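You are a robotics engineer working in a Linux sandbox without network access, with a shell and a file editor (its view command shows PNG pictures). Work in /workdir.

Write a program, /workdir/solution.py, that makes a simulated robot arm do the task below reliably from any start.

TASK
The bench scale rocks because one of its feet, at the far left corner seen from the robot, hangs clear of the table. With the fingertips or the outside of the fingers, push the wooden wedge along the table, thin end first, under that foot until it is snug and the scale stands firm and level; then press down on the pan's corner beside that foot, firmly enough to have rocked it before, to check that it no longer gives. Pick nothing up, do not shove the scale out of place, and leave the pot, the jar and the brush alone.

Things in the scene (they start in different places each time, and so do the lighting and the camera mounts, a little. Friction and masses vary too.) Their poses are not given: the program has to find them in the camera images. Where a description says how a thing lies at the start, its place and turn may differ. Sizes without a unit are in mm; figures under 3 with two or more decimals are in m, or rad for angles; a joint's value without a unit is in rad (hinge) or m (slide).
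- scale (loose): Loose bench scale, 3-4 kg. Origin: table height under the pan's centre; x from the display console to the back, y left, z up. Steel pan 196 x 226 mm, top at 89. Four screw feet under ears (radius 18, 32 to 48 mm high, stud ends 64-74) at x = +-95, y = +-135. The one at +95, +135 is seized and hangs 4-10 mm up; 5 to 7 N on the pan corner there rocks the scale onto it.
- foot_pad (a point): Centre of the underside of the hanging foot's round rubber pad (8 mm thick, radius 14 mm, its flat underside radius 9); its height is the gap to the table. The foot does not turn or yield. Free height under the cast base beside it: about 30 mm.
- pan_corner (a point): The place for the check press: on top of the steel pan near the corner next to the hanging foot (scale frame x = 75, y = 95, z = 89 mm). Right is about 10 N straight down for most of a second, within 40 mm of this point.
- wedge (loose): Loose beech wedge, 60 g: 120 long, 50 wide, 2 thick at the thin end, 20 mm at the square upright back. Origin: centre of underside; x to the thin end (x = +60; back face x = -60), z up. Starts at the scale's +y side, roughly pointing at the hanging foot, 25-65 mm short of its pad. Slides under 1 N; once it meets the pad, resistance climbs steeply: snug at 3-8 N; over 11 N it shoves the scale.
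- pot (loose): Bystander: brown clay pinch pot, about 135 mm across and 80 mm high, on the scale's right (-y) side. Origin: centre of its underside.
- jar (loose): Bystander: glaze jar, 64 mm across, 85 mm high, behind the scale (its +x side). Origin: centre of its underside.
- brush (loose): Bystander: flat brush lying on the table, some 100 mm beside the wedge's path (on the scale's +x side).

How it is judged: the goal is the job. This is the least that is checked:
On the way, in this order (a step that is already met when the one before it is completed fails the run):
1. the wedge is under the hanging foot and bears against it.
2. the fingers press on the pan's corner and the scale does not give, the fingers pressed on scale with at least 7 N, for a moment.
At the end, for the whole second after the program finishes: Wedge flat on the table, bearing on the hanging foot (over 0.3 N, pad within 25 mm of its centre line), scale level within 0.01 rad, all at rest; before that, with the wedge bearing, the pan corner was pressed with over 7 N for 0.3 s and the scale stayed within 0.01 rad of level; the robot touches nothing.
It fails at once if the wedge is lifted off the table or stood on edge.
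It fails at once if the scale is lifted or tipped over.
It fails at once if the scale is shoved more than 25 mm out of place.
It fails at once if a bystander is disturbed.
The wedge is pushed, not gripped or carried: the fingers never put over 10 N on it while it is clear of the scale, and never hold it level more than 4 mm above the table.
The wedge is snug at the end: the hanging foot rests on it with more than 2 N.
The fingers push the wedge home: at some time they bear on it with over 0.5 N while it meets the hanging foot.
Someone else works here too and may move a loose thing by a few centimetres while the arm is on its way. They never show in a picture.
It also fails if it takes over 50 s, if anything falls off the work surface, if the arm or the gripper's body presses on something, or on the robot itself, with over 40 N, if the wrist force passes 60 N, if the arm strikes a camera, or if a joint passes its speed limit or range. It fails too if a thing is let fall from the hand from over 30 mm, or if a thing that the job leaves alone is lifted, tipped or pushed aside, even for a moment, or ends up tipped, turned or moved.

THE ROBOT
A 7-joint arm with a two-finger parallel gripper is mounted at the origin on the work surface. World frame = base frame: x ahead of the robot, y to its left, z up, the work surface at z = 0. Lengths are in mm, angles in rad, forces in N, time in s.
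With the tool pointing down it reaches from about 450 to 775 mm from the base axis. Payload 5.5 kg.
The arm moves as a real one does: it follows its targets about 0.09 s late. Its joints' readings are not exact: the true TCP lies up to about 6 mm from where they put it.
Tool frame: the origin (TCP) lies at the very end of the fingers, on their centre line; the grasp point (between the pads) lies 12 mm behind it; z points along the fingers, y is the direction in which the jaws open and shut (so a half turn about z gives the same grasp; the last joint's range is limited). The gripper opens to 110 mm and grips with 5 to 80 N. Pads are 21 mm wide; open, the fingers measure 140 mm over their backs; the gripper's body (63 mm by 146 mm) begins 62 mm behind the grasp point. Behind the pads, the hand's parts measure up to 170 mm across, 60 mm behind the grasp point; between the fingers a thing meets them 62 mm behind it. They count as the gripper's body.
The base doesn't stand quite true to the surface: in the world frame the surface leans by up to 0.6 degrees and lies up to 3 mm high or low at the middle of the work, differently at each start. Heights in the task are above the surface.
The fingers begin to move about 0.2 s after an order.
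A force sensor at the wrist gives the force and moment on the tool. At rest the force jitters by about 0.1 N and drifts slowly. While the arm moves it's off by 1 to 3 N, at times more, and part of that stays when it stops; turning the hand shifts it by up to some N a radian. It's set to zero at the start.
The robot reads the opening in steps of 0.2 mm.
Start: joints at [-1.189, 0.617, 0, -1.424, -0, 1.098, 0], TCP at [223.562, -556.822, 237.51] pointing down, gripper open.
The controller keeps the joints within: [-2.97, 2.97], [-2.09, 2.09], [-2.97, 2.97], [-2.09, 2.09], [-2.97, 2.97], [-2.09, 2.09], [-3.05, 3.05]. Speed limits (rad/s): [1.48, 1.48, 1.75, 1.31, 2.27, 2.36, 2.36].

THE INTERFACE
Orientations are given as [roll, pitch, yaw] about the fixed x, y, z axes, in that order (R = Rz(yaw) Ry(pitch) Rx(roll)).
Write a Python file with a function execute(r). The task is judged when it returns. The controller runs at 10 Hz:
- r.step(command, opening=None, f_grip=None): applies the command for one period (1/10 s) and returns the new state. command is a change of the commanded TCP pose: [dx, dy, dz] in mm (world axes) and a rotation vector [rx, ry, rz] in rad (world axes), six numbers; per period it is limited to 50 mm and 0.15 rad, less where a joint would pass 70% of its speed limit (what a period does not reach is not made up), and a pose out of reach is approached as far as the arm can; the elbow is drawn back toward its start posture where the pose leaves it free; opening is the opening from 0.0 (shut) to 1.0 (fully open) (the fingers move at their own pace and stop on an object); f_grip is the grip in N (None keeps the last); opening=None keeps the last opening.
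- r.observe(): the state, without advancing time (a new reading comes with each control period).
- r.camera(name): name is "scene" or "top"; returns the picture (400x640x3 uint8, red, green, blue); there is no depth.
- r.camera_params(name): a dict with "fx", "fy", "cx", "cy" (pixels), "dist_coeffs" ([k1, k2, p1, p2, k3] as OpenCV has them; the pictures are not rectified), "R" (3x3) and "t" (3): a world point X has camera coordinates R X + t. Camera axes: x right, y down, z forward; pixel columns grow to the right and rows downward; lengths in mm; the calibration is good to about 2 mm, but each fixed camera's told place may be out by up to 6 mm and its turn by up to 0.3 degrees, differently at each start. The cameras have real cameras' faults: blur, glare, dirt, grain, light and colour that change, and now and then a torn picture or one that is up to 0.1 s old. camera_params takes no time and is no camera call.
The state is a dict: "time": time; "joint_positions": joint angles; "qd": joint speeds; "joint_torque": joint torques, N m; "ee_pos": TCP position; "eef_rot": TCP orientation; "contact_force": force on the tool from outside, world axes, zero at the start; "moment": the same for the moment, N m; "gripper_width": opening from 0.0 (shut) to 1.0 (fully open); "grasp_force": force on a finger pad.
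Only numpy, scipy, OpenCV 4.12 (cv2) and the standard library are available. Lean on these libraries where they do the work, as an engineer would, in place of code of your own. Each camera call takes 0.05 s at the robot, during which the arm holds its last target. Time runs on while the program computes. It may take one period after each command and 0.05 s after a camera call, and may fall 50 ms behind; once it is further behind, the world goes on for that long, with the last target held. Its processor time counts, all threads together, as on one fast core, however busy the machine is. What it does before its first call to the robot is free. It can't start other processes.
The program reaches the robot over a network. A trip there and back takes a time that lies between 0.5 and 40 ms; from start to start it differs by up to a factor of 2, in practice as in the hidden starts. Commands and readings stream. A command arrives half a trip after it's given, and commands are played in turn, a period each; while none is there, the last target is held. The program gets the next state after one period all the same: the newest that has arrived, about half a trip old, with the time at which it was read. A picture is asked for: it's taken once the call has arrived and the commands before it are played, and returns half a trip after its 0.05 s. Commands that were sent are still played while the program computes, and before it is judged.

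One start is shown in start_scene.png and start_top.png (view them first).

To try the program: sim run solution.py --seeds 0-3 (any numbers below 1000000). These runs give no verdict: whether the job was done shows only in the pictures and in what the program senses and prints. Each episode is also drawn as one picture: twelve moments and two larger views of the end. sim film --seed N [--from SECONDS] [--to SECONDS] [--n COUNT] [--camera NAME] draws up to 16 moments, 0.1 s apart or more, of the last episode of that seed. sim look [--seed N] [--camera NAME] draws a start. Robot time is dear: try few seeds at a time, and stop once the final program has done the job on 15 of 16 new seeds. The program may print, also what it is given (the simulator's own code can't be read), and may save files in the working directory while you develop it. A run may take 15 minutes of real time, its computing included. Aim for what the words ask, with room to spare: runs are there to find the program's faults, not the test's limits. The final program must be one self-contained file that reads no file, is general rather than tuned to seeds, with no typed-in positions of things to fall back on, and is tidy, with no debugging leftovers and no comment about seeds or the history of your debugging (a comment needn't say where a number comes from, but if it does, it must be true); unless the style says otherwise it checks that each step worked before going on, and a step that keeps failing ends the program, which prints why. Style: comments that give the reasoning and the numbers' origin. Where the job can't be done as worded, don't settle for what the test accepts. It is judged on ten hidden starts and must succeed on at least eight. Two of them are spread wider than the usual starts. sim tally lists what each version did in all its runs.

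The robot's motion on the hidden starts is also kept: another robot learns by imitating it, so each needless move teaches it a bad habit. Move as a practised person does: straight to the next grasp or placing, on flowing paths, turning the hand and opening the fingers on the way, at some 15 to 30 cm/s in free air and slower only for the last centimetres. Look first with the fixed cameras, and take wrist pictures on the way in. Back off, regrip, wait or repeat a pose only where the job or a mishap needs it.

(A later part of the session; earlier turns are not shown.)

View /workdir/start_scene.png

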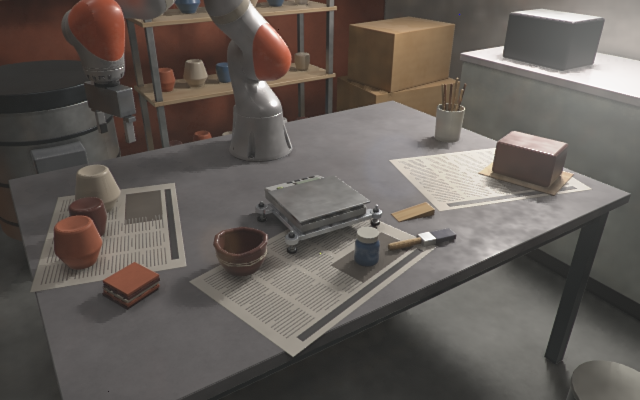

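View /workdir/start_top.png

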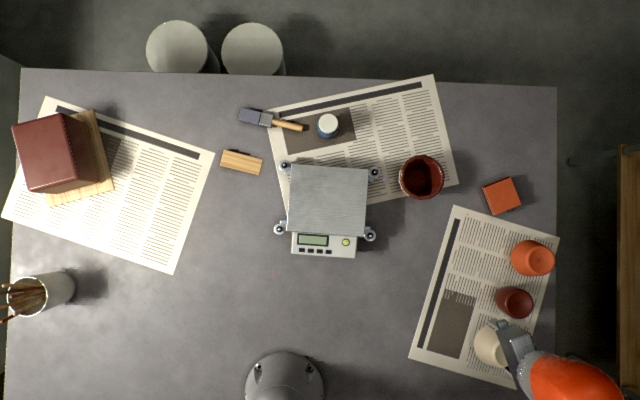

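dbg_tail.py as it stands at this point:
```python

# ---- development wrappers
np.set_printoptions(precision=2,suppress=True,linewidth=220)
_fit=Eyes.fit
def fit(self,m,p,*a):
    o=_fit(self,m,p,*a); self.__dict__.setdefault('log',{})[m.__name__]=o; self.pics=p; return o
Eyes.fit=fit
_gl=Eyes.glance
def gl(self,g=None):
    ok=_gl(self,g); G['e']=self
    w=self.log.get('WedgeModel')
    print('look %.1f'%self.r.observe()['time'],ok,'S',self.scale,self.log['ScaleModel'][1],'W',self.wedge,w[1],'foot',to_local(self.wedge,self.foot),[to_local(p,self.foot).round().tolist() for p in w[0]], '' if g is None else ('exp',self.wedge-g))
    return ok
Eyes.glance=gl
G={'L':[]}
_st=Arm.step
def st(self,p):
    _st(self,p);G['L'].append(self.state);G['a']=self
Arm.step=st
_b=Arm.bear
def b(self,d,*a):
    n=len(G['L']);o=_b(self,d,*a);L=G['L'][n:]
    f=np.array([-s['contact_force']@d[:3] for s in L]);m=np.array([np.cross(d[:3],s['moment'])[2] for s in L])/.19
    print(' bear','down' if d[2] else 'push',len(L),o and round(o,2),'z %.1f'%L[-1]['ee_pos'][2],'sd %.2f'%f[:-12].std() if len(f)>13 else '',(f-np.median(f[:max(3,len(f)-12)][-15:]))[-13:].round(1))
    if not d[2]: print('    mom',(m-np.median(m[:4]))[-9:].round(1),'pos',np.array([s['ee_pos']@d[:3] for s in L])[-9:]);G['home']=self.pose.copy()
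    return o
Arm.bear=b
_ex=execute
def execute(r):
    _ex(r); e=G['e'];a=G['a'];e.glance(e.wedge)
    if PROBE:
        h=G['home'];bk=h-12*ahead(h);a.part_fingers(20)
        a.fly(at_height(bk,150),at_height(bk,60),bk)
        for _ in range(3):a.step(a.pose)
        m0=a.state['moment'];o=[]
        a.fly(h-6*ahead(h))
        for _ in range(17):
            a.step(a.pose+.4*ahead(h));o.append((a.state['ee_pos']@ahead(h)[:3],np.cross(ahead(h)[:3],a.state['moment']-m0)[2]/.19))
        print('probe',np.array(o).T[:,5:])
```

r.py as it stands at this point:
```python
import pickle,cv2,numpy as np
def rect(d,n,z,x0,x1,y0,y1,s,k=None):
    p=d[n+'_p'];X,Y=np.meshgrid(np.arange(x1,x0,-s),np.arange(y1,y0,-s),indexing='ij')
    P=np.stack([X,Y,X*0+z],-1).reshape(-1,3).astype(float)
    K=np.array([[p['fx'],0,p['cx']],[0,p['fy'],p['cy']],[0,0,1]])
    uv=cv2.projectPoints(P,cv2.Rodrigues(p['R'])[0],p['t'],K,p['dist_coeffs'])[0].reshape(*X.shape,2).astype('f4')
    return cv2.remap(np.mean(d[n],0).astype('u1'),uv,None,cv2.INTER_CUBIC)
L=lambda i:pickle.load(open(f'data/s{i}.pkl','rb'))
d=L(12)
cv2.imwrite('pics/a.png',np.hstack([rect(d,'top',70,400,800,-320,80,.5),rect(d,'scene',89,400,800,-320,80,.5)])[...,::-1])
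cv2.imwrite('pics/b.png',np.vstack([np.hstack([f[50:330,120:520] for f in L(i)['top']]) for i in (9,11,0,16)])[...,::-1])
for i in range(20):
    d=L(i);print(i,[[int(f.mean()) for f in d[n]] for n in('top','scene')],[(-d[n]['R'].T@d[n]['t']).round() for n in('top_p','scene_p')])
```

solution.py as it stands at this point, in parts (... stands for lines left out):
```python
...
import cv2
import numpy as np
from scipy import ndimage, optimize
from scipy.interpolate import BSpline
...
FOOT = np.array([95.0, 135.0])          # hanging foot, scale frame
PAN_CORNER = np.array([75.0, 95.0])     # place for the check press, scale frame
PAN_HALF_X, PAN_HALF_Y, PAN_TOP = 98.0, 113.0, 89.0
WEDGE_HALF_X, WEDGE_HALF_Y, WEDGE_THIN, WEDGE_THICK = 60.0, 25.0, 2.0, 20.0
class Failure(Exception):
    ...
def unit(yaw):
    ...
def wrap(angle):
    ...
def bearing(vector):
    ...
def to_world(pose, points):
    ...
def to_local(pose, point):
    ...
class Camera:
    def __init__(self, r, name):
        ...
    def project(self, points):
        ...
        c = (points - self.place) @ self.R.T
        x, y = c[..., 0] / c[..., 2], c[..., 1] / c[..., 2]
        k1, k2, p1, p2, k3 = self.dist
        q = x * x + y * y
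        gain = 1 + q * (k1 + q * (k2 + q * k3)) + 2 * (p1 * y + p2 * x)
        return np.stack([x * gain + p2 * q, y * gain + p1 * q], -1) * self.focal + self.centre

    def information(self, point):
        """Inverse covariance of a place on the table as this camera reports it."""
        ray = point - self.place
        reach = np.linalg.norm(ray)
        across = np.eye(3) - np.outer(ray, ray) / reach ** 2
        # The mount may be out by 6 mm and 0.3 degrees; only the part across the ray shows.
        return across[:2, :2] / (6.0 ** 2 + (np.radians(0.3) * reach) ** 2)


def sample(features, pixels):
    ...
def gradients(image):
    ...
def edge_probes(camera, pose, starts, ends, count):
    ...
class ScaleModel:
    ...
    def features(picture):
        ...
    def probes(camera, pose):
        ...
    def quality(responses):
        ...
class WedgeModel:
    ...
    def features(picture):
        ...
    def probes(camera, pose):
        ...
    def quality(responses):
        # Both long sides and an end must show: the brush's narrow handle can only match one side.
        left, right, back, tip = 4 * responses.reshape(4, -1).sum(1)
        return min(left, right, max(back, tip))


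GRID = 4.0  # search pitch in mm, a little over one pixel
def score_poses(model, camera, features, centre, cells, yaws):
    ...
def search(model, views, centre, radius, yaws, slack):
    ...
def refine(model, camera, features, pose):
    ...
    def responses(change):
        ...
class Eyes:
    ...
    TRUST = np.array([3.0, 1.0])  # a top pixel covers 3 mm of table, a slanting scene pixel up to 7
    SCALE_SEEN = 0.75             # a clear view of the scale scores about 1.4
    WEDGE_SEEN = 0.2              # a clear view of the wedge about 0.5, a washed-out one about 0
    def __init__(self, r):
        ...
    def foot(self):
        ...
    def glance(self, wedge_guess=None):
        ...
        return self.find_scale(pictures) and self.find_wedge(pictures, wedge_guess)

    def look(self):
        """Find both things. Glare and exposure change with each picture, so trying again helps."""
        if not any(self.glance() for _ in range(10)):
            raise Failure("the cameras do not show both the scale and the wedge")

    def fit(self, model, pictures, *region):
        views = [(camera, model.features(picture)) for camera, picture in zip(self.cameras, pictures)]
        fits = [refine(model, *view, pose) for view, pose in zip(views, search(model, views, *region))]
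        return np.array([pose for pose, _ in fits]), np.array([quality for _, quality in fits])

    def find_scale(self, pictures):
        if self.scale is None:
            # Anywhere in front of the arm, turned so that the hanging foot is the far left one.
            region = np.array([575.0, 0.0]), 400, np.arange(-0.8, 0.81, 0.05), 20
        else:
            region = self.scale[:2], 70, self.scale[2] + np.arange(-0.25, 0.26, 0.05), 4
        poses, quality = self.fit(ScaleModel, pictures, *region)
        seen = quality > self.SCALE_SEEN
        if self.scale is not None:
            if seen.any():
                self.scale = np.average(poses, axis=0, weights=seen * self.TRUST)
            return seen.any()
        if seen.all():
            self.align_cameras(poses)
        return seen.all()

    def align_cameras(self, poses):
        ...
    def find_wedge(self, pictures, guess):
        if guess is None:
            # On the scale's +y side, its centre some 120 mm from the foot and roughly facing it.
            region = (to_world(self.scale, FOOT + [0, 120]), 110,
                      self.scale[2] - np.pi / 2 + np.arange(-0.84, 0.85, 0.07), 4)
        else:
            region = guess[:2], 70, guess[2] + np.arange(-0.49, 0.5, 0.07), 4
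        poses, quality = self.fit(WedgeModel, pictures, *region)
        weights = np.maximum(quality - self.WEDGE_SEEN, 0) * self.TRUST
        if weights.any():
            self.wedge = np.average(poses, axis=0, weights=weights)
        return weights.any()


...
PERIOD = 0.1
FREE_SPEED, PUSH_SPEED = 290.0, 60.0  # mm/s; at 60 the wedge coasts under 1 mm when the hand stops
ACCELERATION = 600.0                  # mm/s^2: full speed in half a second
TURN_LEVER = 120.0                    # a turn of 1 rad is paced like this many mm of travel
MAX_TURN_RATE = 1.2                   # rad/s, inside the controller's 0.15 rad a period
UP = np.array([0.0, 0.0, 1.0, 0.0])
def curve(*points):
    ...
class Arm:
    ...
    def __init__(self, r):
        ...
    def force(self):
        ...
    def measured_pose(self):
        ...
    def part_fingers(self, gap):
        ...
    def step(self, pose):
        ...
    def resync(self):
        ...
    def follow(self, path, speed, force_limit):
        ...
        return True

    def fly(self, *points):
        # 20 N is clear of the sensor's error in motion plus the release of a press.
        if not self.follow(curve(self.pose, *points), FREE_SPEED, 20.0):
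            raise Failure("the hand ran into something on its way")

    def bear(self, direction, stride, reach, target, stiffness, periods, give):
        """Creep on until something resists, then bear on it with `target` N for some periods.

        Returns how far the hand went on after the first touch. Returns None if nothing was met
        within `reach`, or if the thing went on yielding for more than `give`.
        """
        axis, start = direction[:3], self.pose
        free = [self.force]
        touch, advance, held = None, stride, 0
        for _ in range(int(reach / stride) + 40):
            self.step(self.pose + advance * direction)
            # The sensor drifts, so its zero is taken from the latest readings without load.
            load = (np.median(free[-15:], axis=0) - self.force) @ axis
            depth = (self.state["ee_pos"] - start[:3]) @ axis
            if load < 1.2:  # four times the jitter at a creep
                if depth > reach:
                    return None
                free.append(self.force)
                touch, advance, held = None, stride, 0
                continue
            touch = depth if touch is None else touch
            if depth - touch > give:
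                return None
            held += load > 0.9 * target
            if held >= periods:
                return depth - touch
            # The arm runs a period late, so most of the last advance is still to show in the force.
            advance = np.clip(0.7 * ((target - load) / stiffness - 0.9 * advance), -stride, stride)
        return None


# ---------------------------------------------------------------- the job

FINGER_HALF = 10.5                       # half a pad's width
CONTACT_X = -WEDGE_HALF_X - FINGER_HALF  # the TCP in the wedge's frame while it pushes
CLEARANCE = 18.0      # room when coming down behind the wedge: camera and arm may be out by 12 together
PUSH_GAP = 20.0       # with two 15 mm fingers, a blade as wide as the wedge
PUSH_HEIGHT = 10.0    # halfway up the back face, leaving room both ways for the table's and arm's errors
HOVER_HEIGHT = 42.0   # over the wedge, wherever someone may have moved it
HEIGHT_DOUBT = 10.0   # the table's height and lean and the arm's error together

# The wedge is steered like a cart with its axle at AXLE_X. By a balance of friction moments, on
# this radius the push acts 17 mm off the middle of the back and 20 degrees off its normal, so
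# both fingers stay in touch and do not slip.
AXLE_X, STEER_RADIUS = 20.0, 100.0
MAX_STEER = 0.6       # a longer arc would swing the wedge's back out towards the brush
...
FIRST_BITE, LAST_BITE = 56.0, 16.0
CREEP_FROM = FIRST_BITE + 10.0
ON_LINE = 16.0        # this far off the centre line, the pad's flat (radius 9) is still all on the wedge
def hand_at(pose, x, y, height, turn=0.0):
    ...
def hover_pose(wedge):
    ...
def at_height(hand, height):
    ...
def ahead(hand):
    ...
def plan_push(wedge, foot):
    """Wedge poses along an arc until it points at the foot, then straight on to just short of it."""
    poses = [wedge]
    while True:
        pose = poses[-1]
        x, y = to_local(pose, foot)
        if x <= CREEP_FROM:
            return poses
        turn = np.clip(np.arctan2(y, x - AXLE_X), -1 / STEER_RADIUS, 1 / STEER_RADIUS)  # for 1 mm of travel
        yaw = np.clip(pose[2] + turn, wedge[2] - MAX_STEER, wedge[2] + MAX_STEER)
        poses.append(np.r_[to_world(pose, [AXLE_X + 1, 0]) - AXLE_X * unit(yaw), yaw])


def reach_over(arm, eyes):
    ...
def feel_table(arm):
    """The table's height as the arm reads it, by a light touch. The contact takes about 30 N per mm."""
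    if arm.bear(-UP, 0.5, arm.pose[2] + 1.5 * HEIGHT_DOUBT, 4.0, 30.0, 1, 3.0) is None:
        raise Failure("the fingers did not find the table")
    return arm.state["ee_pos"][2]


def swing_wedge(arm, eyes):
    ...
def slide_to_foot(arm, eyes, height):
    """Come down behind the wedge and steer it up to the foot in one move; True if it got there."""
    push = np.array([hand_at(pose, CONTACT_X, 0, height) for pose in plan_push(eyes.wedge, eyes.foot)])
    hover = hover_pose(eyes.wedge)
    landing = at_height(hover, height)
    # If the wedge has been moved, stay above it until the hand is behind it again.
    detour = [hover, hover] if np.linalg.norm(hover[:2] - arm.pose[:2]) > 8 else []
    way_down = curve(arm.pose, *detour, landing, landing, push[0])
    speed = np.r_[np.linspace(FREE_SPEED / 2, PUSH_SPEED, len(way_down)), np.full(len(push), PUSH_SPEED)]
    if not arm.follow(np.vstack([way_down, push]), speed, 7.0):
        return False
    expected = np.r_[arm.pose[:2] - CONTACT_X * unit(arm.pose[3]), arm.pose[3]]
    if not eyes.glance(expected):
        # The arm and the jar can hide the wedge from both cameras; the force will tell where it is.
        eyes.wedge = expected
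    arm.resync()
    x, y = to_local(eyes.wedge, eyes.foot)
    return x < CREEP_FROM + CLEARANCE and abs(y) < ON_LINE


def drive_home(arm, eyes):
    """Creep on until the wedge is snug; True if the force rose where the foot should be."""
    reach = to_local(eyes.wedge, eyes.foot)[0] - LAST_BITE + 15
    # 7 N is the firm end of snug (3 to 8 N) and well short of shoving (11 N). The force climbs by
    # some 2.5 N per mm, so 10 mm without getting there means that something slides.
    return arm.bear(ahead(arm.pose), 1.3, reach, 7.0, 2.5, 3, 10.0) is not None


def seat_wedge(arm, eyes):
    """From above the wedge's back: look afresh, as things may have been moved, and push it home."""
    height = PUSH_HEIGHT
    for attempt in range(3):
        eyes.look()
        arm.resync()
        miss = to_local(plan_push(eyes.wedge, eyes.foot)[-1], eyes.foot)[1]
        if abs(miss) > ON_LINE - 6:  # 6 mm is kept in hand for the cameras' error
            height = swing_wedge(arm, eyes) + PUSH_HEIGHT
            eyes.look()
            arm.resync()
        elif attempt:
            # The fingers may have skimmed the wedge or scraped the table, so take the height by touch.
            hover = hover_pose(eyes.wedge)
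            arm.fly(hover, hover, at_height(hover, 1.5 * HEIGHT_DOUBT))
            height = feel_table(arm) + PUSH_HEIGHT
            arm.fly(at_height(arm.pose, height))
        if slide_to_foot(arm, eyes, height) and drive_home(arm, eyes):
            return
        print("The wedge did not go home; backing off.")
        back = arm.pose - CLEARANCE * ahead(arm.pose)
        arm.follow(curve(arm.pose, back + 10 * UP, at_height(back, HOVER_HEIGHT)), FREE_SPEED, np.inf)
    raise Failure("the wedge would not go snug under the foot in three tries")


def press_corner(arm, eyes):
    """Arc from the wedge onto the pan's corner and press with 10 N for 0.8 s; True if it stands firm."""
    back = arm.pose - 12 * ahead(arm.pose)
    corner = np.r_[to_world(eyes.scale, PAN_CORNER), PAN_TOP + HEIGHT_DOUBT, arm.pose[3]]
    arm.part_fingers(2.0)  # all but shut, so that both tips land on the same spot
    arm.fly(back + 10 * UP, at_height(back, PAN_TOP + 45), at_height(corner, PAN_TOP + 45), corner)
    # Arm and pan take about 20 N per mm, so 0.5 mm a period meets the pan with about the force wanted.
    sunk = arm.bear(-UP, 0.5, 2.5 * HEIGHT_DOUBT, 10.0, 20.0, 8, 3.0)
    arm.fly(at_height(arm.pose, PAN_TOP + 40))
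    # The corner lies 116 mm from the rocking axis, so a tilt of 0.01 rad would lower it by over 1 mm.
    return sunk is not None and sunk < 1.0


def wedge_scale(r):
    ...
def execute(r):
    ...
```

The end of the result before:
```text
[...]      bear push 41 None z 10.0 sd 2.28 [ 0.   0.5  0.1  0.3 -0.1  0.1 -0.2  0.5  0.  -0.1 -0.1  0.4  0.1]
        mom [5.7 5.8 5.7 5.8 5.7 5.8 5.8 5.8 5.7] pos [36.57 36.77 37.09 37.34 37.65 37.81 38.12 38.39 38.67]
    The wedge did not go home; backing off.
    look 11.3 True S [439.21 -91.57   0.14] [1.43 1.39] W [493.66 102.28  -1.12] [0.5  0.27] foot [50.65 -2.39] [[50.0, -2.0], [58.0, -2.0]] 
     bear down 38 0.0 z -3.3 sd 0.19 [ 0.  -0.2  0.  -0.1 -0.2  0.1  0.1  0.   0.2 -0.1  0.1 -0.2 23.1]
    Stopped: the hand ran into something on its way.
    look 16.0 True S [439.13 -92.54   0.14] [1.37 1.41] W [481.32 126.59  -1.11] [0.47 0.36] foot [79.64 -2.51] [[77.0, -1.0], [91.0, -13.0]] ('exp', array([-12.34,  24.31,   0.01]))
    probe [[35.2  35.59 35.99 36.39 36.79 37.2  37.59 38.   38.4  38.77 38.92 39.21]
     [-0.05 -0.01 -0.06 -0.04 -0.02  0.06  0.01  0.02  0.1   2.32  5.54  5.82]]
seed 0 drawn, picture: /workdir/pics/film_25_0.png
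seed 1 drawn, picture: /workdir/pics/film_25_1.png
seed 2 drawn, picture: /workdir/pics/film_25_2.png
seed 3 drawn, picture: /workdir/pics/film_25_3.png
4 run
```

```bash
cd /workdir; python3 - <<'E'
s=open('solution.py').read()
def between(a,b,new):
    global s
    i=s.index(a);j=s.index(b,i);s=s[:i]+new+s[j:]
def rep(a,b):
    global s
    assert a in s,a
    s=s.replace(a,b)
between("    def bear(","# ---------------------------------------------------------------- the job",'''    def bear(self, direction, stride, reach, target, stiffness, periods, give):
        """Creep on until something resists, then bear on it with `target` N for some periods.

        Gives up if nothing is met within `reach`, or if the thing yields by more than `give`.
        Returns the last load and how far the hand went on after the first touch.
        """
        axis, start = direction[:3], self.pose
        free = [self.force]
        touch, advance, held = None, stride, 0
        for _ in range(int(reach / stride) + 30):
            self.step(self.pose + advance * direction)
            # The sensor drifts, so its zero is taken from the latest readings without load.
            load = (np.median(free[-15:], axis=0) - self.force) @ axis
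            depth = (self.state["ee_pos"] - start[:3]) @ axis
            # The first readings are up to 3 N off from braking; later the jitter is 0.3 N.
            if load < (3.5 if len(free) < 5 and touch is None else 1.5):
                free.append(self.force)
                touch, advance, held = None, stride, 0
                if depth > reach:
                    break
                continue
            touch = depth if touch is None else touch
            held += load > 0.88 * target
            if held >= periods or depth - touch > give:
                break
            # The arm runs a period late, so most of the last advance is still to show in the force.
            advance = np.clip(0.7 * ((target - load) / stiffness - advance), -2 * stride, stride)
        return load, 0.0 if touch is None else depth - touch


''')
between("    if arm.bear(-UP, 0.5","        raise Failure",'''    load, _ = arm.bear(-UP, stride=0.4, reach=arm.pose[2] + 2 * HEIGHT_DOUBT,
                       target=5.0, stiffness=30.0, periods=3, give=3.0)
    if load < 1.5:
''')
between("    # 7 N is the firm","\n\ndef seat_wedge",'''    # Snug is 3 to 8 N, but in trials the scale began to slide at 5.2 to 6.5 N, so aim just below.
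    # The force climbs by some 2.5 N per mm: after 4 mm, going on would only move the scale.
    load, _ = arm.bear(ahead(arm.pose), stride=1.2, reach=reach,
                       target=5.0, stiffness=2.5, periods=2, give=4.0)
    return load > 3.5
''')
between("    # Arm and pan take","    arm.fly(at_height(arm.pose, PAN_TOP + 40",'''    # Arm and pan take about 28 N per mm, so 0.35 mm a period meets the pan with about the force wanted.
    load, sunk = arm.bear(-UP, stride=0.35, reach=3 * HEIGHT_DOUBT,
                          target=10.0, stiffness=28.0, periods=8, give=3.0)
''')
rep("sunk is not None and sunk < 1.0","load > 8.0 and sunk < 1.0")
rep("HEIGHT_DOUBT = 10.0 ","HEIGHT_DOUBT = 9.0  ")
between("FINGER_HALF = ","PUSH_GAP =",'''FINGER_HALF = 10.5    # half a pad's width
CONTACT_X = -65.0     # the TCP in the wedge's frame while it pushes, as seen by the cameras in trials
CLEARANCE = 22.0      # room when coming down behind the wedge: camera and arm may be out by 12 together
''')
rep("    poses = [wedge]\n",'''    # The first 6 mm are straight, so that the fingers are surely on the wedge before they swing.
    poses = [wedge]
''')
rep("        yaw = np.clip(pose[2] + turn,","        yaw = np.clip(pose[2] + turn * (len(poses) > 6),")
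rep("    expected = np.r_[","    arm.step(arm.pose)  # lets the hand catch up before the picture\n    expected = np.r_[")
open('solution.py','w').write(s)
d=open('dbg_tail.py').read()
d=d.replace("o and round(o,2)","np.array(o)").replace("    w=self.log.get","    G.setdefault('P',[]).append(dict(pics=self.pics,g=g,scale=self.scale,wedge=self.wedge,cams=[vars(c) for c in self.cameras],s=self.r.observe()))\n    w=self.log.get")
d=d.replace("    if PROBE:","    import pickle;f='data/r_%d.pkl'%abs(G['P'][0]['cams'][0]['R'][0,0]*1e7);print(f);pickle.dump(G['P'],open(f,'wb'))\n    if PROBE:")
open('dbg_tail.py','w').write(d)
E
(cat solution.py dbg_tail.py; echo PROBE=1) > dbg.py; sim run dbg.py --seeds 2-7
```

```text
seed 2: stopped at 6.37 s: the program stopped with an error, or used up its computing time (6.37 s, 0.11 s of it while the program computed)
  peaks (forces smoothed over 0.04 s; joint_speed as a share of its limit): {'wrist_N': 1.98, 'joint_speed': 0.35}
  printed:
    Traceback (most recent call last):
      File "/workdir/dbg.py", line 625, in execute
        _ex(r); e=G['e'];a=G['a'];e.glance(e.wedge)
        ~~~^^^
      File "/workdir/dbg.py", line 591, in execute
        wedge_scale(r)
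        ~~~~~~~~~~~^^^
      File "/workdir/dbg.py", line 576, in wedge_scale
        seat_wedge(arm, eyes)
        ~~~~~~~~~~^^^^^^^^^^^
      File "/workdir/dbg.py", line 550, in seat_wedge
        if slide_to_foot(arm, eyes, height) and drive_home(arm, eyes):
                                                ~~~~~~~~~~^^^^^^^^^^^
      File "/workdir/dbg.py", line 528, in drive_home
        load, _ = arm.bear(ahead(arm.pose), stride=1.2, reach=reach,
                  ~~~~~~~~^^^^^^^^^^^^^^^^^^^^^^^^^^^^^^^^^^^^^^^^^^
    TypeError: b() got an unexpected keyword argument 'stride'
    look 0.2 True S [ 563.8  -213.09   -0.02] [1.55 1.49] W [664.95  51.3   -1.74] [0.54 0.58] foot [130.03  18.87] [[129.0, 17.0], [133.0, 25.0]] 
    look 4.0 True S [ 563.29 -212.27   -0.02] [1.35 1.4 ] W [663.89  46.6   -1.76] [0.39 0.6 ] foot [124.02  20.18] [[119.0, 18.0], [132.0, 23.0]] 
    look 6.4 True S [ 564.24 -212.21   -0.01] [1.3 1.4] W [656.38 -11.77  -1.43] [0.14 0.46] foot [66.9  -4.35] [[74.0, -11.0], [67.0, -4.0]] ('exp', array([-1.46,  2.05,  0.09]))
seed 3: stopped at 6.64 s: the program stopped with an error, or used up its computing time (6.64 s, 0.11 s of it while the program computed)
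  peaks (forces smoothed over 0.04 s; joint_speed as a share of its limit): {'wrist_N': 1.93, 'joint_speed': 0.39}
  printed:
    Traceback (most recent call last):
      File "/workdir/dbg.py", line 625, in execute
        _ex(r); e=G['e'];a=G['a'];e.glance(e.wedge)
        ~~~^^^
      File "/workdir/dbg.py", line 591, in execute
        wedge_scale(r)
        ~~~~~~~~~~~^^^
      File "/workdir/dbg.py", line 576, in wedge_scale
        seat_wedge(arm, eyes)
        ~~~~~~~~~~^^^^^^^^^^^
      File "/workdir/dbg.py", line 550, in seat_wedge
        if slide_to_foot(arm, eyes, height) and drive_home(arm, eyes):
                                                ~~~~~~~~~~^^^^^^^^^^^
      File "/workdir/dbg.py", line 528, in drive_home
        load, _ = arm.bear(ahead(arm.pose), stride=1.2, reach=reach,
                  ~~~~~~~~^^^^^^^^^^^^^^^^^^^^^^^^^^^^^^^^^^^^^^^^^^
    TypeError: b() got an unexpected keyword argument 'stride'
    look 0.2 True S [438.51 -86.86   0.16] [1.37 1.51] W [475.48 173.53  -1.5 ] [0.59 0.58] foot [113.79  27.12] [[113.0, 29.0], [116.0, 22.0]] 
    look 4.2 True S [438.48 -86.82   0.16] [1.35 1.55] W [475.24 173.2   -1.51] [0.63 0.58] foot [113.39  28.63] [[112.0, 30.0], [116.0, 23.0]] 
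    look 6.6 True S [438.15 -86.63   0.16] [1.36 1.5 ] W [475.25 128.78  -1.09] [0.38 0.36] foot [75.33 -0.42] [[79.0, -1.0], [64.0, 0.0]] ('exp', array([-5.65,  8.39,  0.02]))
seed 4: stopped at 6.02 s: the program stopped with an error, or used up its computing time (6.02 s, 0.12 s of it while the program computed)
  peaks (forces smoothed over 0.04 s; joint_speed as a share of its limit): {'wrist_N': 2.0, 'joint_speed': 0.36}
  printed:
    Traceback (most recent call last):
      File "/workdir/dbg.py", line 625, in execute
        _ex(r); e=G['e'];a=G['a'];e.glance(e.wedge)
        ~~~^^^
      File "/workdir/dbg.py", line 591, in execute
        wedge_scale(r)
        ~~~~~~~~~~~^^^
      File "/workdir/dbg.py", line 576, in wedge_scale
        seat_wedge(arm, eyes)
        ~~~~~~~~~~^^^^^^^^^^^
      File "/workdir/dbg.py", line 550, in seat_wedge
        if slide_to_foot(arm, eyes, height) and drive_home(arm, eyes):
                                                ~~~~~~~~~~^^^^^^^^^^^
      File "/workdir/dbg.py", line 528, in drive_home
        load, _ = arm.bear(ahead(arm.pose), stride=1.2, reach=reach,
                  ~~~~~~~~^^^^^^^^^^^^^^^^^^^^^^^^^^^^^^^^^^^^^^^^^^
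    TypeError: b() got an unexpected keyword argument 'stride'
    look 0.3 True S [ 442.94 -147.43   -0.03] [1.54 1.46] W [547.06  99.05  -1.72] [0.62 0.62] foot [113.87  11.96] [[113.0, 12.0], [117.0, 13.0]] 
    look 4.0 True S [ 444.15 -147.34   -0.03] [1.46 1.41] W [547.29  97.57  -1.71] [0.68 0.63] foot [112.29  12.04] [[111.0, 11.0], [117.0, 14.0]] 
    look 6.0 True S [ 444.05 -147.7    -0.03] [1.43 1.41] W [541.34  57.29  -1.54] [0.41 0.45] foot [73.05 -0.37] [[75.0, 2.0], [68.0, -5.0]] ('exp', array([-1.22,  7.4 ,  0.02]))
seed 5: stopped at 6.82 s: the program stopped with an error, or used up its computing time (6.82 s, 0.11 s of it while the program computed)
  peaks (forces smoothed over 0.04 s; joint_speed as a share of its limit): {'wrist_N': 1.98, 'joint_speed': 0.37}
  printed:
    Traceback (most recent call last):
      File "/workdir/dbg.py", line 625, in execute
        _ex(r); e=G['e'];a=G['a'];e.glance(e.wedge)
        ~~~^^^
      File "/workdir/dbg.py", line 591, in execute
        wedge_scale(r)
        ~~~~~~~~~~~^^^
      File "/workdir/dbg.py", line 576, in wedge_scale
        seat_wedge(arm, eyes)
        ~~~~~~~~~~^^^^^^^^^^^
      File "/workdir/dbg.py", line 550, in seat_wedge
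        if slide_to_foot(arm, eyes, height) and drive_home(arm, eyes):
                                                ~~~~~~~~~~^^^^^^^^^^^
      File "/workdir/dbg.py", line 528, in drive_home
        load, _ = arm.bear(ahead(arm.pose), stride=1.2, reach=reach,
                  ~~~~~~~~^^^^^^^^^^^^^^^^^^^^^^^^^^^^^^^^^^^^^^^^^^
    TypeError: b() got an unexpected keyword argument 'stride'
    look 0.2 True S [460.25 -25.36   0.05] [1.26 1.16] W [525.48 227.37  -1.66] [0.44 0.55] foot [110.31  32.82] [[108.0, 34.0], [114.0, 31.0]] 
    look 4.4 True S [459.17 -25.14   0.05] [1.35 1.1 ] W [525.41 227.67  -1.67] [0.56 0.54] foot [110.21  32.07] [[109.0, 33.0], [115.0, 29.0]] 
    look 6.8 True S [459.69 -25.72   0.05] [1.3  1.16] W [520.62 185.82  -1.19] [0.39 0.37] foot [76.29 -2.01] [[78.0, -2.0], [71.0, -1.0]] ('exp', array([-0.99, 10.56,  0.02]))
seed 6: stopped at 6.23 s: the program stopped with an error, or used up its computing time (6.23 s, 0.09 s of it while the program computed)
  peaks (forces smoothed over 0.04 s; joint_speed as a share of its limit): {'wrist_N': 2.0, 'joint_speed': 0.35}
  printed:
    Traceback (most recent call last):
      File "/workdir/dbg.py", line 625, in execute
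        _ex(r); e=G['e'];a=G['a'];e.glance(e.wedge)
        ~~~^^^
      File "/workdir/dbg.py", line 591, in execute
        wedge_scale(r)
        ~~~~~~~~~~~^^^
      File "/workdir/dbg.py", line 576, in wedge_scale
        seat_wedge(arm, eyes)
        ~~~~~~~~~~^^^^^^^^^^^
      File "/workdir/dbg.py", line 550, in seat_wedge
        if slide_to_foot(arm, eyes, height) and drive_home(arm, eyes):
                                                ~~~~~~~~~~^^^^^^^^^^^
      File "/workdir/dbg.py", line 528, in drive_home
        load, _ = arm.bear(ahead(arm.pose), stride=1.2, reach=reach,
                  ~~~~~~~~^^^^^^^^^^^^^^^^^^^^^^^^^^^^^^^^^^^^^^^^^^
    TypeError: b() got an unexpected keyword argument 'stride'
    look 0.2 True S [ 575.6  -113.04    0.11] [1.55 1.49] W [623.68 156.35  -1.29] [0.61 0.41] foot [129.08  -4.44] [[129.0, -4.0], [129.0, -5.0]] 
    look 4.2 True S [ 575.6  -113.      0.11] [1.51 1.39] W [623.58 155.74  -1.28] [0.62 0.41] foot [128.41  -4.48] [[128.0, -5.0], [129.0, -4.0]] 
    look 6.2 True S [ 575.76 -112.93    0.11] [1.51 1.37] W [637.96 108.04  -1.3 ] [0.43 0.3 ] foot [78.66 -3.2 ] [[80.0, -4.0], [66.0, 1.0]] ('exp', array([-2.  , 13.11,  0.03]))
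seed 7: stopped at 5.87 s: the program stopped with an error, or used up its computing time (5.87 s, 0.12 s of it while the program computed)
  peaks (forces smoothed over 0.04 s; joint_speed as a share of its limit): {'wrist_N': 2.03, 'joint_speed': 0.4}
  printed:
    Traceback (most recent call last):
      File "/workdir/dbg.py", line 625, in execute
        _ex(r); e=G['e'];a=G['a'];e.glance(e.wedge)
        ~~~^^^
      File "/workdir/dbg.py", line 591, in execute
        wedge_scale(r)
        ~~~~~~~~~~~^^^
      File "/workdir/dbg.py", line 576, in wedge_scale
        seat_wedge(arm, eyes)
        ~~~~~~~~~~^^^^^^^^^^^
      File "/workdir/dbg.py", line 550, in seat_wedge
        if slide_to_foot(arm, eyes, height) and drive_home(arm, eyes):
                                                ~~~~~~~~~~^^^^^^^^^^^
      File "/workdir/dbg.py", line 528, in drive_home
        load, _ = arm.bear(ahead(arm.pose), stride=1.2, reach=reach,
                  ~~~~~~~~^^^^^^^^^^^^^^^^^^^^^^^^^^^^^^^^^^^^^^^^^^
    TypeError: b() got an unexpected keyword argument 'stride'
    look 0.3 True S [ 405.72 -221.64    0.03] [1.63 1.41] W [482.41  51.12  -1.42] [0.6  0.58] foot [135.13  -7.26] [[133.0, -8.0], [141.0, -6.0]] 
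    look 3.7 True S [ 406.   -221.44    0.03] [1.58 1.32] W [482.89  46.99  -1.41] [0.59 0.54] foot [130.7   -8.02] [[128.0, -9.0], [141.0, -4.0]] 
    look 5.9 True S [ 406.21 -221.58    0.04] [1.57 1.33] W [491.67 -16.67  -1.45] [0.28 0.47] foot [66.68 -3.7 ] [[65.0, -2.0], [68.0, -6.0]] ('exp', array([0.81, 1.8 , 0.04]))
seed 2 drawn, picture: /workdir/pics/film_31_2.png
seed 3 drawn, picture: /workdir/pics/film_31_3.png
seed 4 drawn, picture: /workdir/pics/film_31_4.png
seed 5 drawn, picture: /workdir/pics/film_31_5.png
seed 6 drawn, picture: /workdir/pics/film_31_6.png
seed 7 drawn, picture: /workdir/pics/film_31_7.png
6 run
```

```bash
cd /workdir; cat > ed.py <<'E'
s=open('solution.py').read()
def between(a,b,new):
    global s
    i=s.index(a);j=s.index(b,i);s=s[:i]+new+s[j:]
def rep(a,b):
    global s
    assert a in s,a
    s=s.replace(a,b)
def save(): open('solution.py','w').write(s)
E
python3 - <<'E'
from ed import *
rep('''    def information(self''','''    def mask(self, features, balls):
        """Blank the features behind some balls (centre, radius), and 2 pixels of blur around them."""
        for centre, radius in balls:
            size = radius * self.focal[0] / ((centre - self.place) @ self.R[2])
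            cv2.circle(features, np.rint(self.project(centre)).astype(int).tolist(), round(size) + 2, 0, -1)
        return features

    def information(self''')
rep('''    def fit(self, model, pictures, *region):
        views = [(camera, model.features(picture)) for camera, picture in zip(self.cameras, pictures)]''','''    def fit(self, model, pictures, region, hidden=()):
        views = [(camera, camera.mask(model.features(picture), hidden))
                 for camera, picture in zip(self.cameras, pictures)]''')
rep("ScaleModel, pictures, *region","ScaleModel, pictures, region")
rep("        poses, quality = self.fit(WedgeModel, pictures, *region)",'''        # The foot's ear and pad and the arm's wrist may cover an end; their outlines must not pass for it.
        hidden = [(np.r_[self.foot, 40], 19), (np.r_[self.foot, 11], 12),
                  (self.r.observe()["ee_pos"] + np.array([0, 0, 285]), 102)]
        poses, quality = self.fit(WedgeModel, pictures, region, hidden)''')
save()
E
sed -i 's/def b(self,d,\*a)/def b(self,d,**a)/; s/_b(self,d,\*a)/_b(self,d,**a)/' dbg_tail.py
(cat solution.py dbg_tail.py; echo PROBE=1) > dbg.py; sim run dbg.py --seeds 1
```

```text
seed 1: ran (22.03 s, 0.08 s of it while the program computed)
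  peaks (forces smoothed over 0.04 s; joint_speed as a share of its limit): {'wrist_N': 10.69, 'joint_speed': 0.42}
  printed:
    look 0.2 True S [620.22  10.45   0.29] [1.4  1.54] W [627.13 276.72  -1.29] [0.48 0.36] foot [117.65  13.  ] [[117.0, 14.0], [122.0, 7.0]] 
    look 4.5 True S [620.02  10.5    0.3 ] [1.39 1.52] W [627.01 276.78  -1.29] [0.48 0.37] foot [117.52  12.7 ] [[117.0, 14.0], [122.0, 7.0]] 
    look 6.6 False S [620.1   10.44   0.3 ] [1.4  1.43] W [627.01 276.78  -1.29] [0.04 0.17] foot [117.53  12.64] [[74.0, -6.0], [78.0, -7.0]] ('exp', array([-17.3 ,  49.98,  -0.15]))
     bear push 42 [5.35 0.69] z 10.0 sd 0.24 [ 0.3 -0.2 -0.3 -0.2  0.1 -0.4  0.  -0.6 -0.2  1.   3.3  4.5  5.2]
        mom [-0.   0.  -0.1  0.1  0.2  1.3  3.3  4.9  5.1] pos [37.26 38.45 39.65 40.84 42.05 43.19 44.23 44.95 44.92]
     bear down 42 [9.96 0.07] z 87.2 sd 0.24 [-0.2 -0.4  5.2  8.6  8.4  9.4  9.1  9.8  9.7  9.8  9.9  9.7 10. ]
    Done: the wedge is snug and the pan's corner stands firm.
    look 17.1 False S [620.19  10.85   0.29] [1.14 1.55] W [644.31 226.8   -1.14] [0.   0.15] foot [65.41  0.52] [[24.0, 7.0], [28.0, -5.0]] ('exp', array([0., 0., 0.]))
    data/r_201695.pkl
    probe [[41.64 42.04 42.44 42.84 43.24 43.64 44.04 44.44 44.84 45.05 45.19 45.55]
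     [-0.1  -0.07  0.07 -0.14  0.01 -0.04 -0.02 -0.05 -0.05  3.61  5.4   5.36]]
seed 1 drawn, picture: /workdir/pics/film_32_1.png
1 run
```

```bash
cd /workdir; python3 - <<'E'
from ed import *
rep('''        left, right, back, tip = 4 * responses.reshape(4, -1).sum(1)
''','''        edges = responses.reshape(4, -1)
        left, right, back, tip = edges.sum(1) / np.maximum(np.count_nonzero(edges, axis=1), 5)  # 0 is masked
''')
save()
E
(cat solution.py dbg_tail.py; echo PROBE=0) > dbg.py; sim run dbg.py --seeds 8-11
cat > ov.py <<'E'
from solution import *
import pickle,glob,os,sys
rows=[]
for f in sorted(glob.glob('data/r_*'),key=os.path.getmtime)[-5:]:
    P=pickle.load(open(f,'rb'));row=[]
    for d in P[1:3]:
        for cv,im in zip(d['cams'],d['pics']):
            c=Camera.__new__(Camera);c.__dict__=cv;ft=to_world(d['scale'],FOOT)
            m=c.mask(im.copy(),[(np.r_[ft,40],19),(np.r_[ft,11],12),(d['s']['ee_pos']+[0,0,285],102)])
            im=(im*.7+m*.3).astype('u1')
            o=(c.project(np.r_[d['wedge'][:2],0])-[45,30]).astype(int)
            im=cv2.resize(im[o[1]:o[1]+60,o[0]:o[0]+90],None,fx=5,fy=5,interpolation=cv2.INTER_CUBIC)
            for u in c.project(to_world(d['wedge'],WedgeModel.probes(c,d['wedge'])[0])):cv2.circle(im,tuple(((u-o+.5)*5).astype(int).tolist()),1,(0,0,255),-1)
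            row.append(im)
    rows.append(np.hstack(row))
cv2.imwrite('pics/a.png',np.vstack(rows)[...,::-1])
E
python3 ov.py
```

View /workdir/pics/a.png

```text
seed 8: stopped at 0.22 s: the program stopped with an error, or used up its computing time (0.22 s, 0.07 s of it while the program computed)
  peaks (forces smoothed over 0.04 s; joint_speed as a share of its limit): {'wrist_N': 0.02, 'joint_speed': 0.0}
  printed:
    Traceback (most recent call last):
      File "/workdir/dbg.py", line 637, in execute
        _ex(r); e=G['e'];a=G['a'];e.glance(e.wedge)
        ~~~^^^
      File "/workdir/dbg.py", line 603, in execute
        wedge_scale(r)
        ~~~~~~~~~~~^^^
      File "/workdir/dbg.py", line 586, in wedge_scale
        eyes.look()
        ~~~~~~~~~^^
      File "/workdir/dbg.py", line 254, in look
        if not any(self.glance() for _ in range(10)):
               ~~~^^^^^^^^^^^^^^^^^^^^^^^^^^^^^^^^^^
      File "/workdir/dbg.py", line 254, in <genexpr>
        if not any(self.glance() for _ in range(10)):
                   ~~~~~~~~~~~^^
      File "/workdir/dbg.py", line 619, in gl
        print('look %.1f'%self.r.observe()['time'],ok,'S',self.scale,self.log['ScaleModel'][1],'W',self.wedge,w[1],'foot',to_local(self.wedge,self.foot),[to_local(p,self.foot).round().tolist() for p in w[0]], '' if g is None else ('exp',self.wedge-g))
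                                                                                                                          ~~~~~~~~^^^^^^^^^^^^^^^^^^^^^^
      File "/workdir/dbg.py", line 45, in to_local
        c, s = unit(pose[2])
                    ~~~~^^^
    TypeError: 'NoneType' object is not subscriptable
seed 9: stopped at 0.23 s: the program stopped with an error, or used up its computing time (0.23 s, 0.09 s of it while the program computed)
  peaks (forces smoothed over 0.04 s; joint_speed as a share of its limit): {'wrist_N': 0.03, 'joint_speed': 0.0}
  printed:
    Traceback (most recent call last):
      File "/workdir/dbg.py", line 637, in execute
        _ex(r); e=G['e'];a=G['a'];e.glance(e.wedge)
        ~~~^^^
      File "/workdir/dbg.py", line 603, in execute
        wedge_scale(r)
        ~~~~~~~~~~~^^^
      File "/workdir/dbg.py", line 586, in wedge_scale
        eyes.look()
        ~~~~~~~~~^^
      File "/workdir/dbg.py", line 254, in look
        if not any(self.glance() for _ in range(10)):
               ~~~^^^^^^^^^^^^^^^^^^^^^^^^^^^^^^^^^^
      File "/workdir/dbg.py", line 254, in <genexpr>
        if not any(self.glance() for _ in range(10)):
                   ~~~~~~~~~~~^^
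      File "/workdir/dbg.py", line 619, in gl
        print('look %.1f'%self.r.observe()['time'],ok,'S',self.scale,self.log['ScaleModel'][1],'W',self.wedge,w[1],'foot',to_local(self.wedge,self.foot),[to_local(p,self.foot).round().tolist() for p in w[0]], '' if g is None else ('exp',self.wedge-g))
                                                                                                                          ~~~~~~~~^^^^^^^^^^^^^^^^^^^^^^
      File "/workdir/dbg.py", line 45, in to_local
        c, s = unit(pose[2])
                    ~~~~^^^
    TypeError: 'NoneType' object is not subscriptable
seed 10: stopped at 0.27 s: the program stopped with an error, or used up its computing time (0.27 s, 0.12 s of it while the program computed)
  peaks (forces smoothed over 0.04 s; joint_speed as a share of its limit): {'wrist_N': 0.02, 'joint_speed': 0.0}
  printed:
    Traceback (most recent call last):
      File "/workdir/dbg.py", line 637, in execute
        _ex(r); e=G['e'];a=G['a'];e.glance(e.wedge)
        ~~~^^^
      File "/workdir/dbg.py", line 603, in execute
        wedge_scale(r)
        ~~~~~~~~~~~^^^
      File "/workdir/dbg.py", line 586, in wedge_scale
        eyes.look()
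        ~~~~~~~~~^^
      File "/workdir/dbg.py", line 254, in look
        if not any(self.glance() for _ in range(10)):
               ~~~^^^^^^^^^^^^^^^^^^^^^^^^^^^^^^^^^^
      File "/workdir/dbg.py", line 254, in <genexpr>
        if not any(self.glance() for _ in range(10)):
                   ~~~~~~~~~~~^^
      File "/workdir/dbg.py", line 619, in gl
        print('look %.1f'%self.r.observe()['time'],ok,'S',self.scale,self.log['ScaleModel'][1],'W',self.wedge,w[1],'foot',to_local(self.wedge,self.foot),[to_local(p,self.foot).round().tolist() for p in w[0]], '' if g is None else ('exp',self.wedge-g))
                                                                                                                          ~~~~~~~~^^^^^^^^^^^^^^^^^^^^^^
      File "/workdir/dbg.py", line 45, in to_local
        c, s = unit(pose[2])
                    ~~~~^^^
    TypeError: 'NoneType' object is not subscriptable
seed 11: stopped at 0.23 s: the program stopped with an error, or used up its computing time (0.23 s, 0.08 s of it while the program computed)
  peaks (forces smoothed over 0.04 s; joint_speed as a share of its limit): {'wrist_N': 0.02, 'joint_speed': 0.0}
  printed:
    Traceback (most recent call last):
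      File "/workdir/dbg.py", line 637, in execute
        _ex(r); e=G['e'];a=G['a'];e.glance(e.wedge)
        ~~~^^^
      File "/workdir/dbg.py", line 603, in execute
        wedge_scale(r)
        ~~~~~~~~~~~^^^
      File "/workdir/dbg.py", line 586, in wedge_scale
        eyes.look()
        ~~~~~~~~~^^
      File "/workdir/dbg.py", line 254, in look
        if not any(self.glance() for _ in range(10)):
               ~~~^^^^^^^^^^^^^^^^^^^^^^^^^^^^^^^^^^
      File "/workdir/dbg.py", line 254, in <genexpr>
        if not any(self.glance() for _ in range(10)):
                   ~~~~~~~~~~~^^
      File "/workdir/dbg.py", line 619, in gl
        print('look %.1f'%self.r.observe()['time'],ok,'S',self.scale,self.log['ScaleModel'][1],'W',self.wedge,w[1],'foot',to_local(self.wedge,self.foot),[to_local(p,self.foot).round().tolist() for p in w[0]], '' if g is None else ('exp',self.wedge-g))
                                                                                                                          ~~~~~~~~^^^^^^^^^^^^^^^^^^^^^^
      File "/workdir/dbg.py", line 45, in to_local
        c, s = unit(pose[2])
                    ~~~~^^^
    TypeError: 'NoneType' object is not subscriptable
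4 run
```

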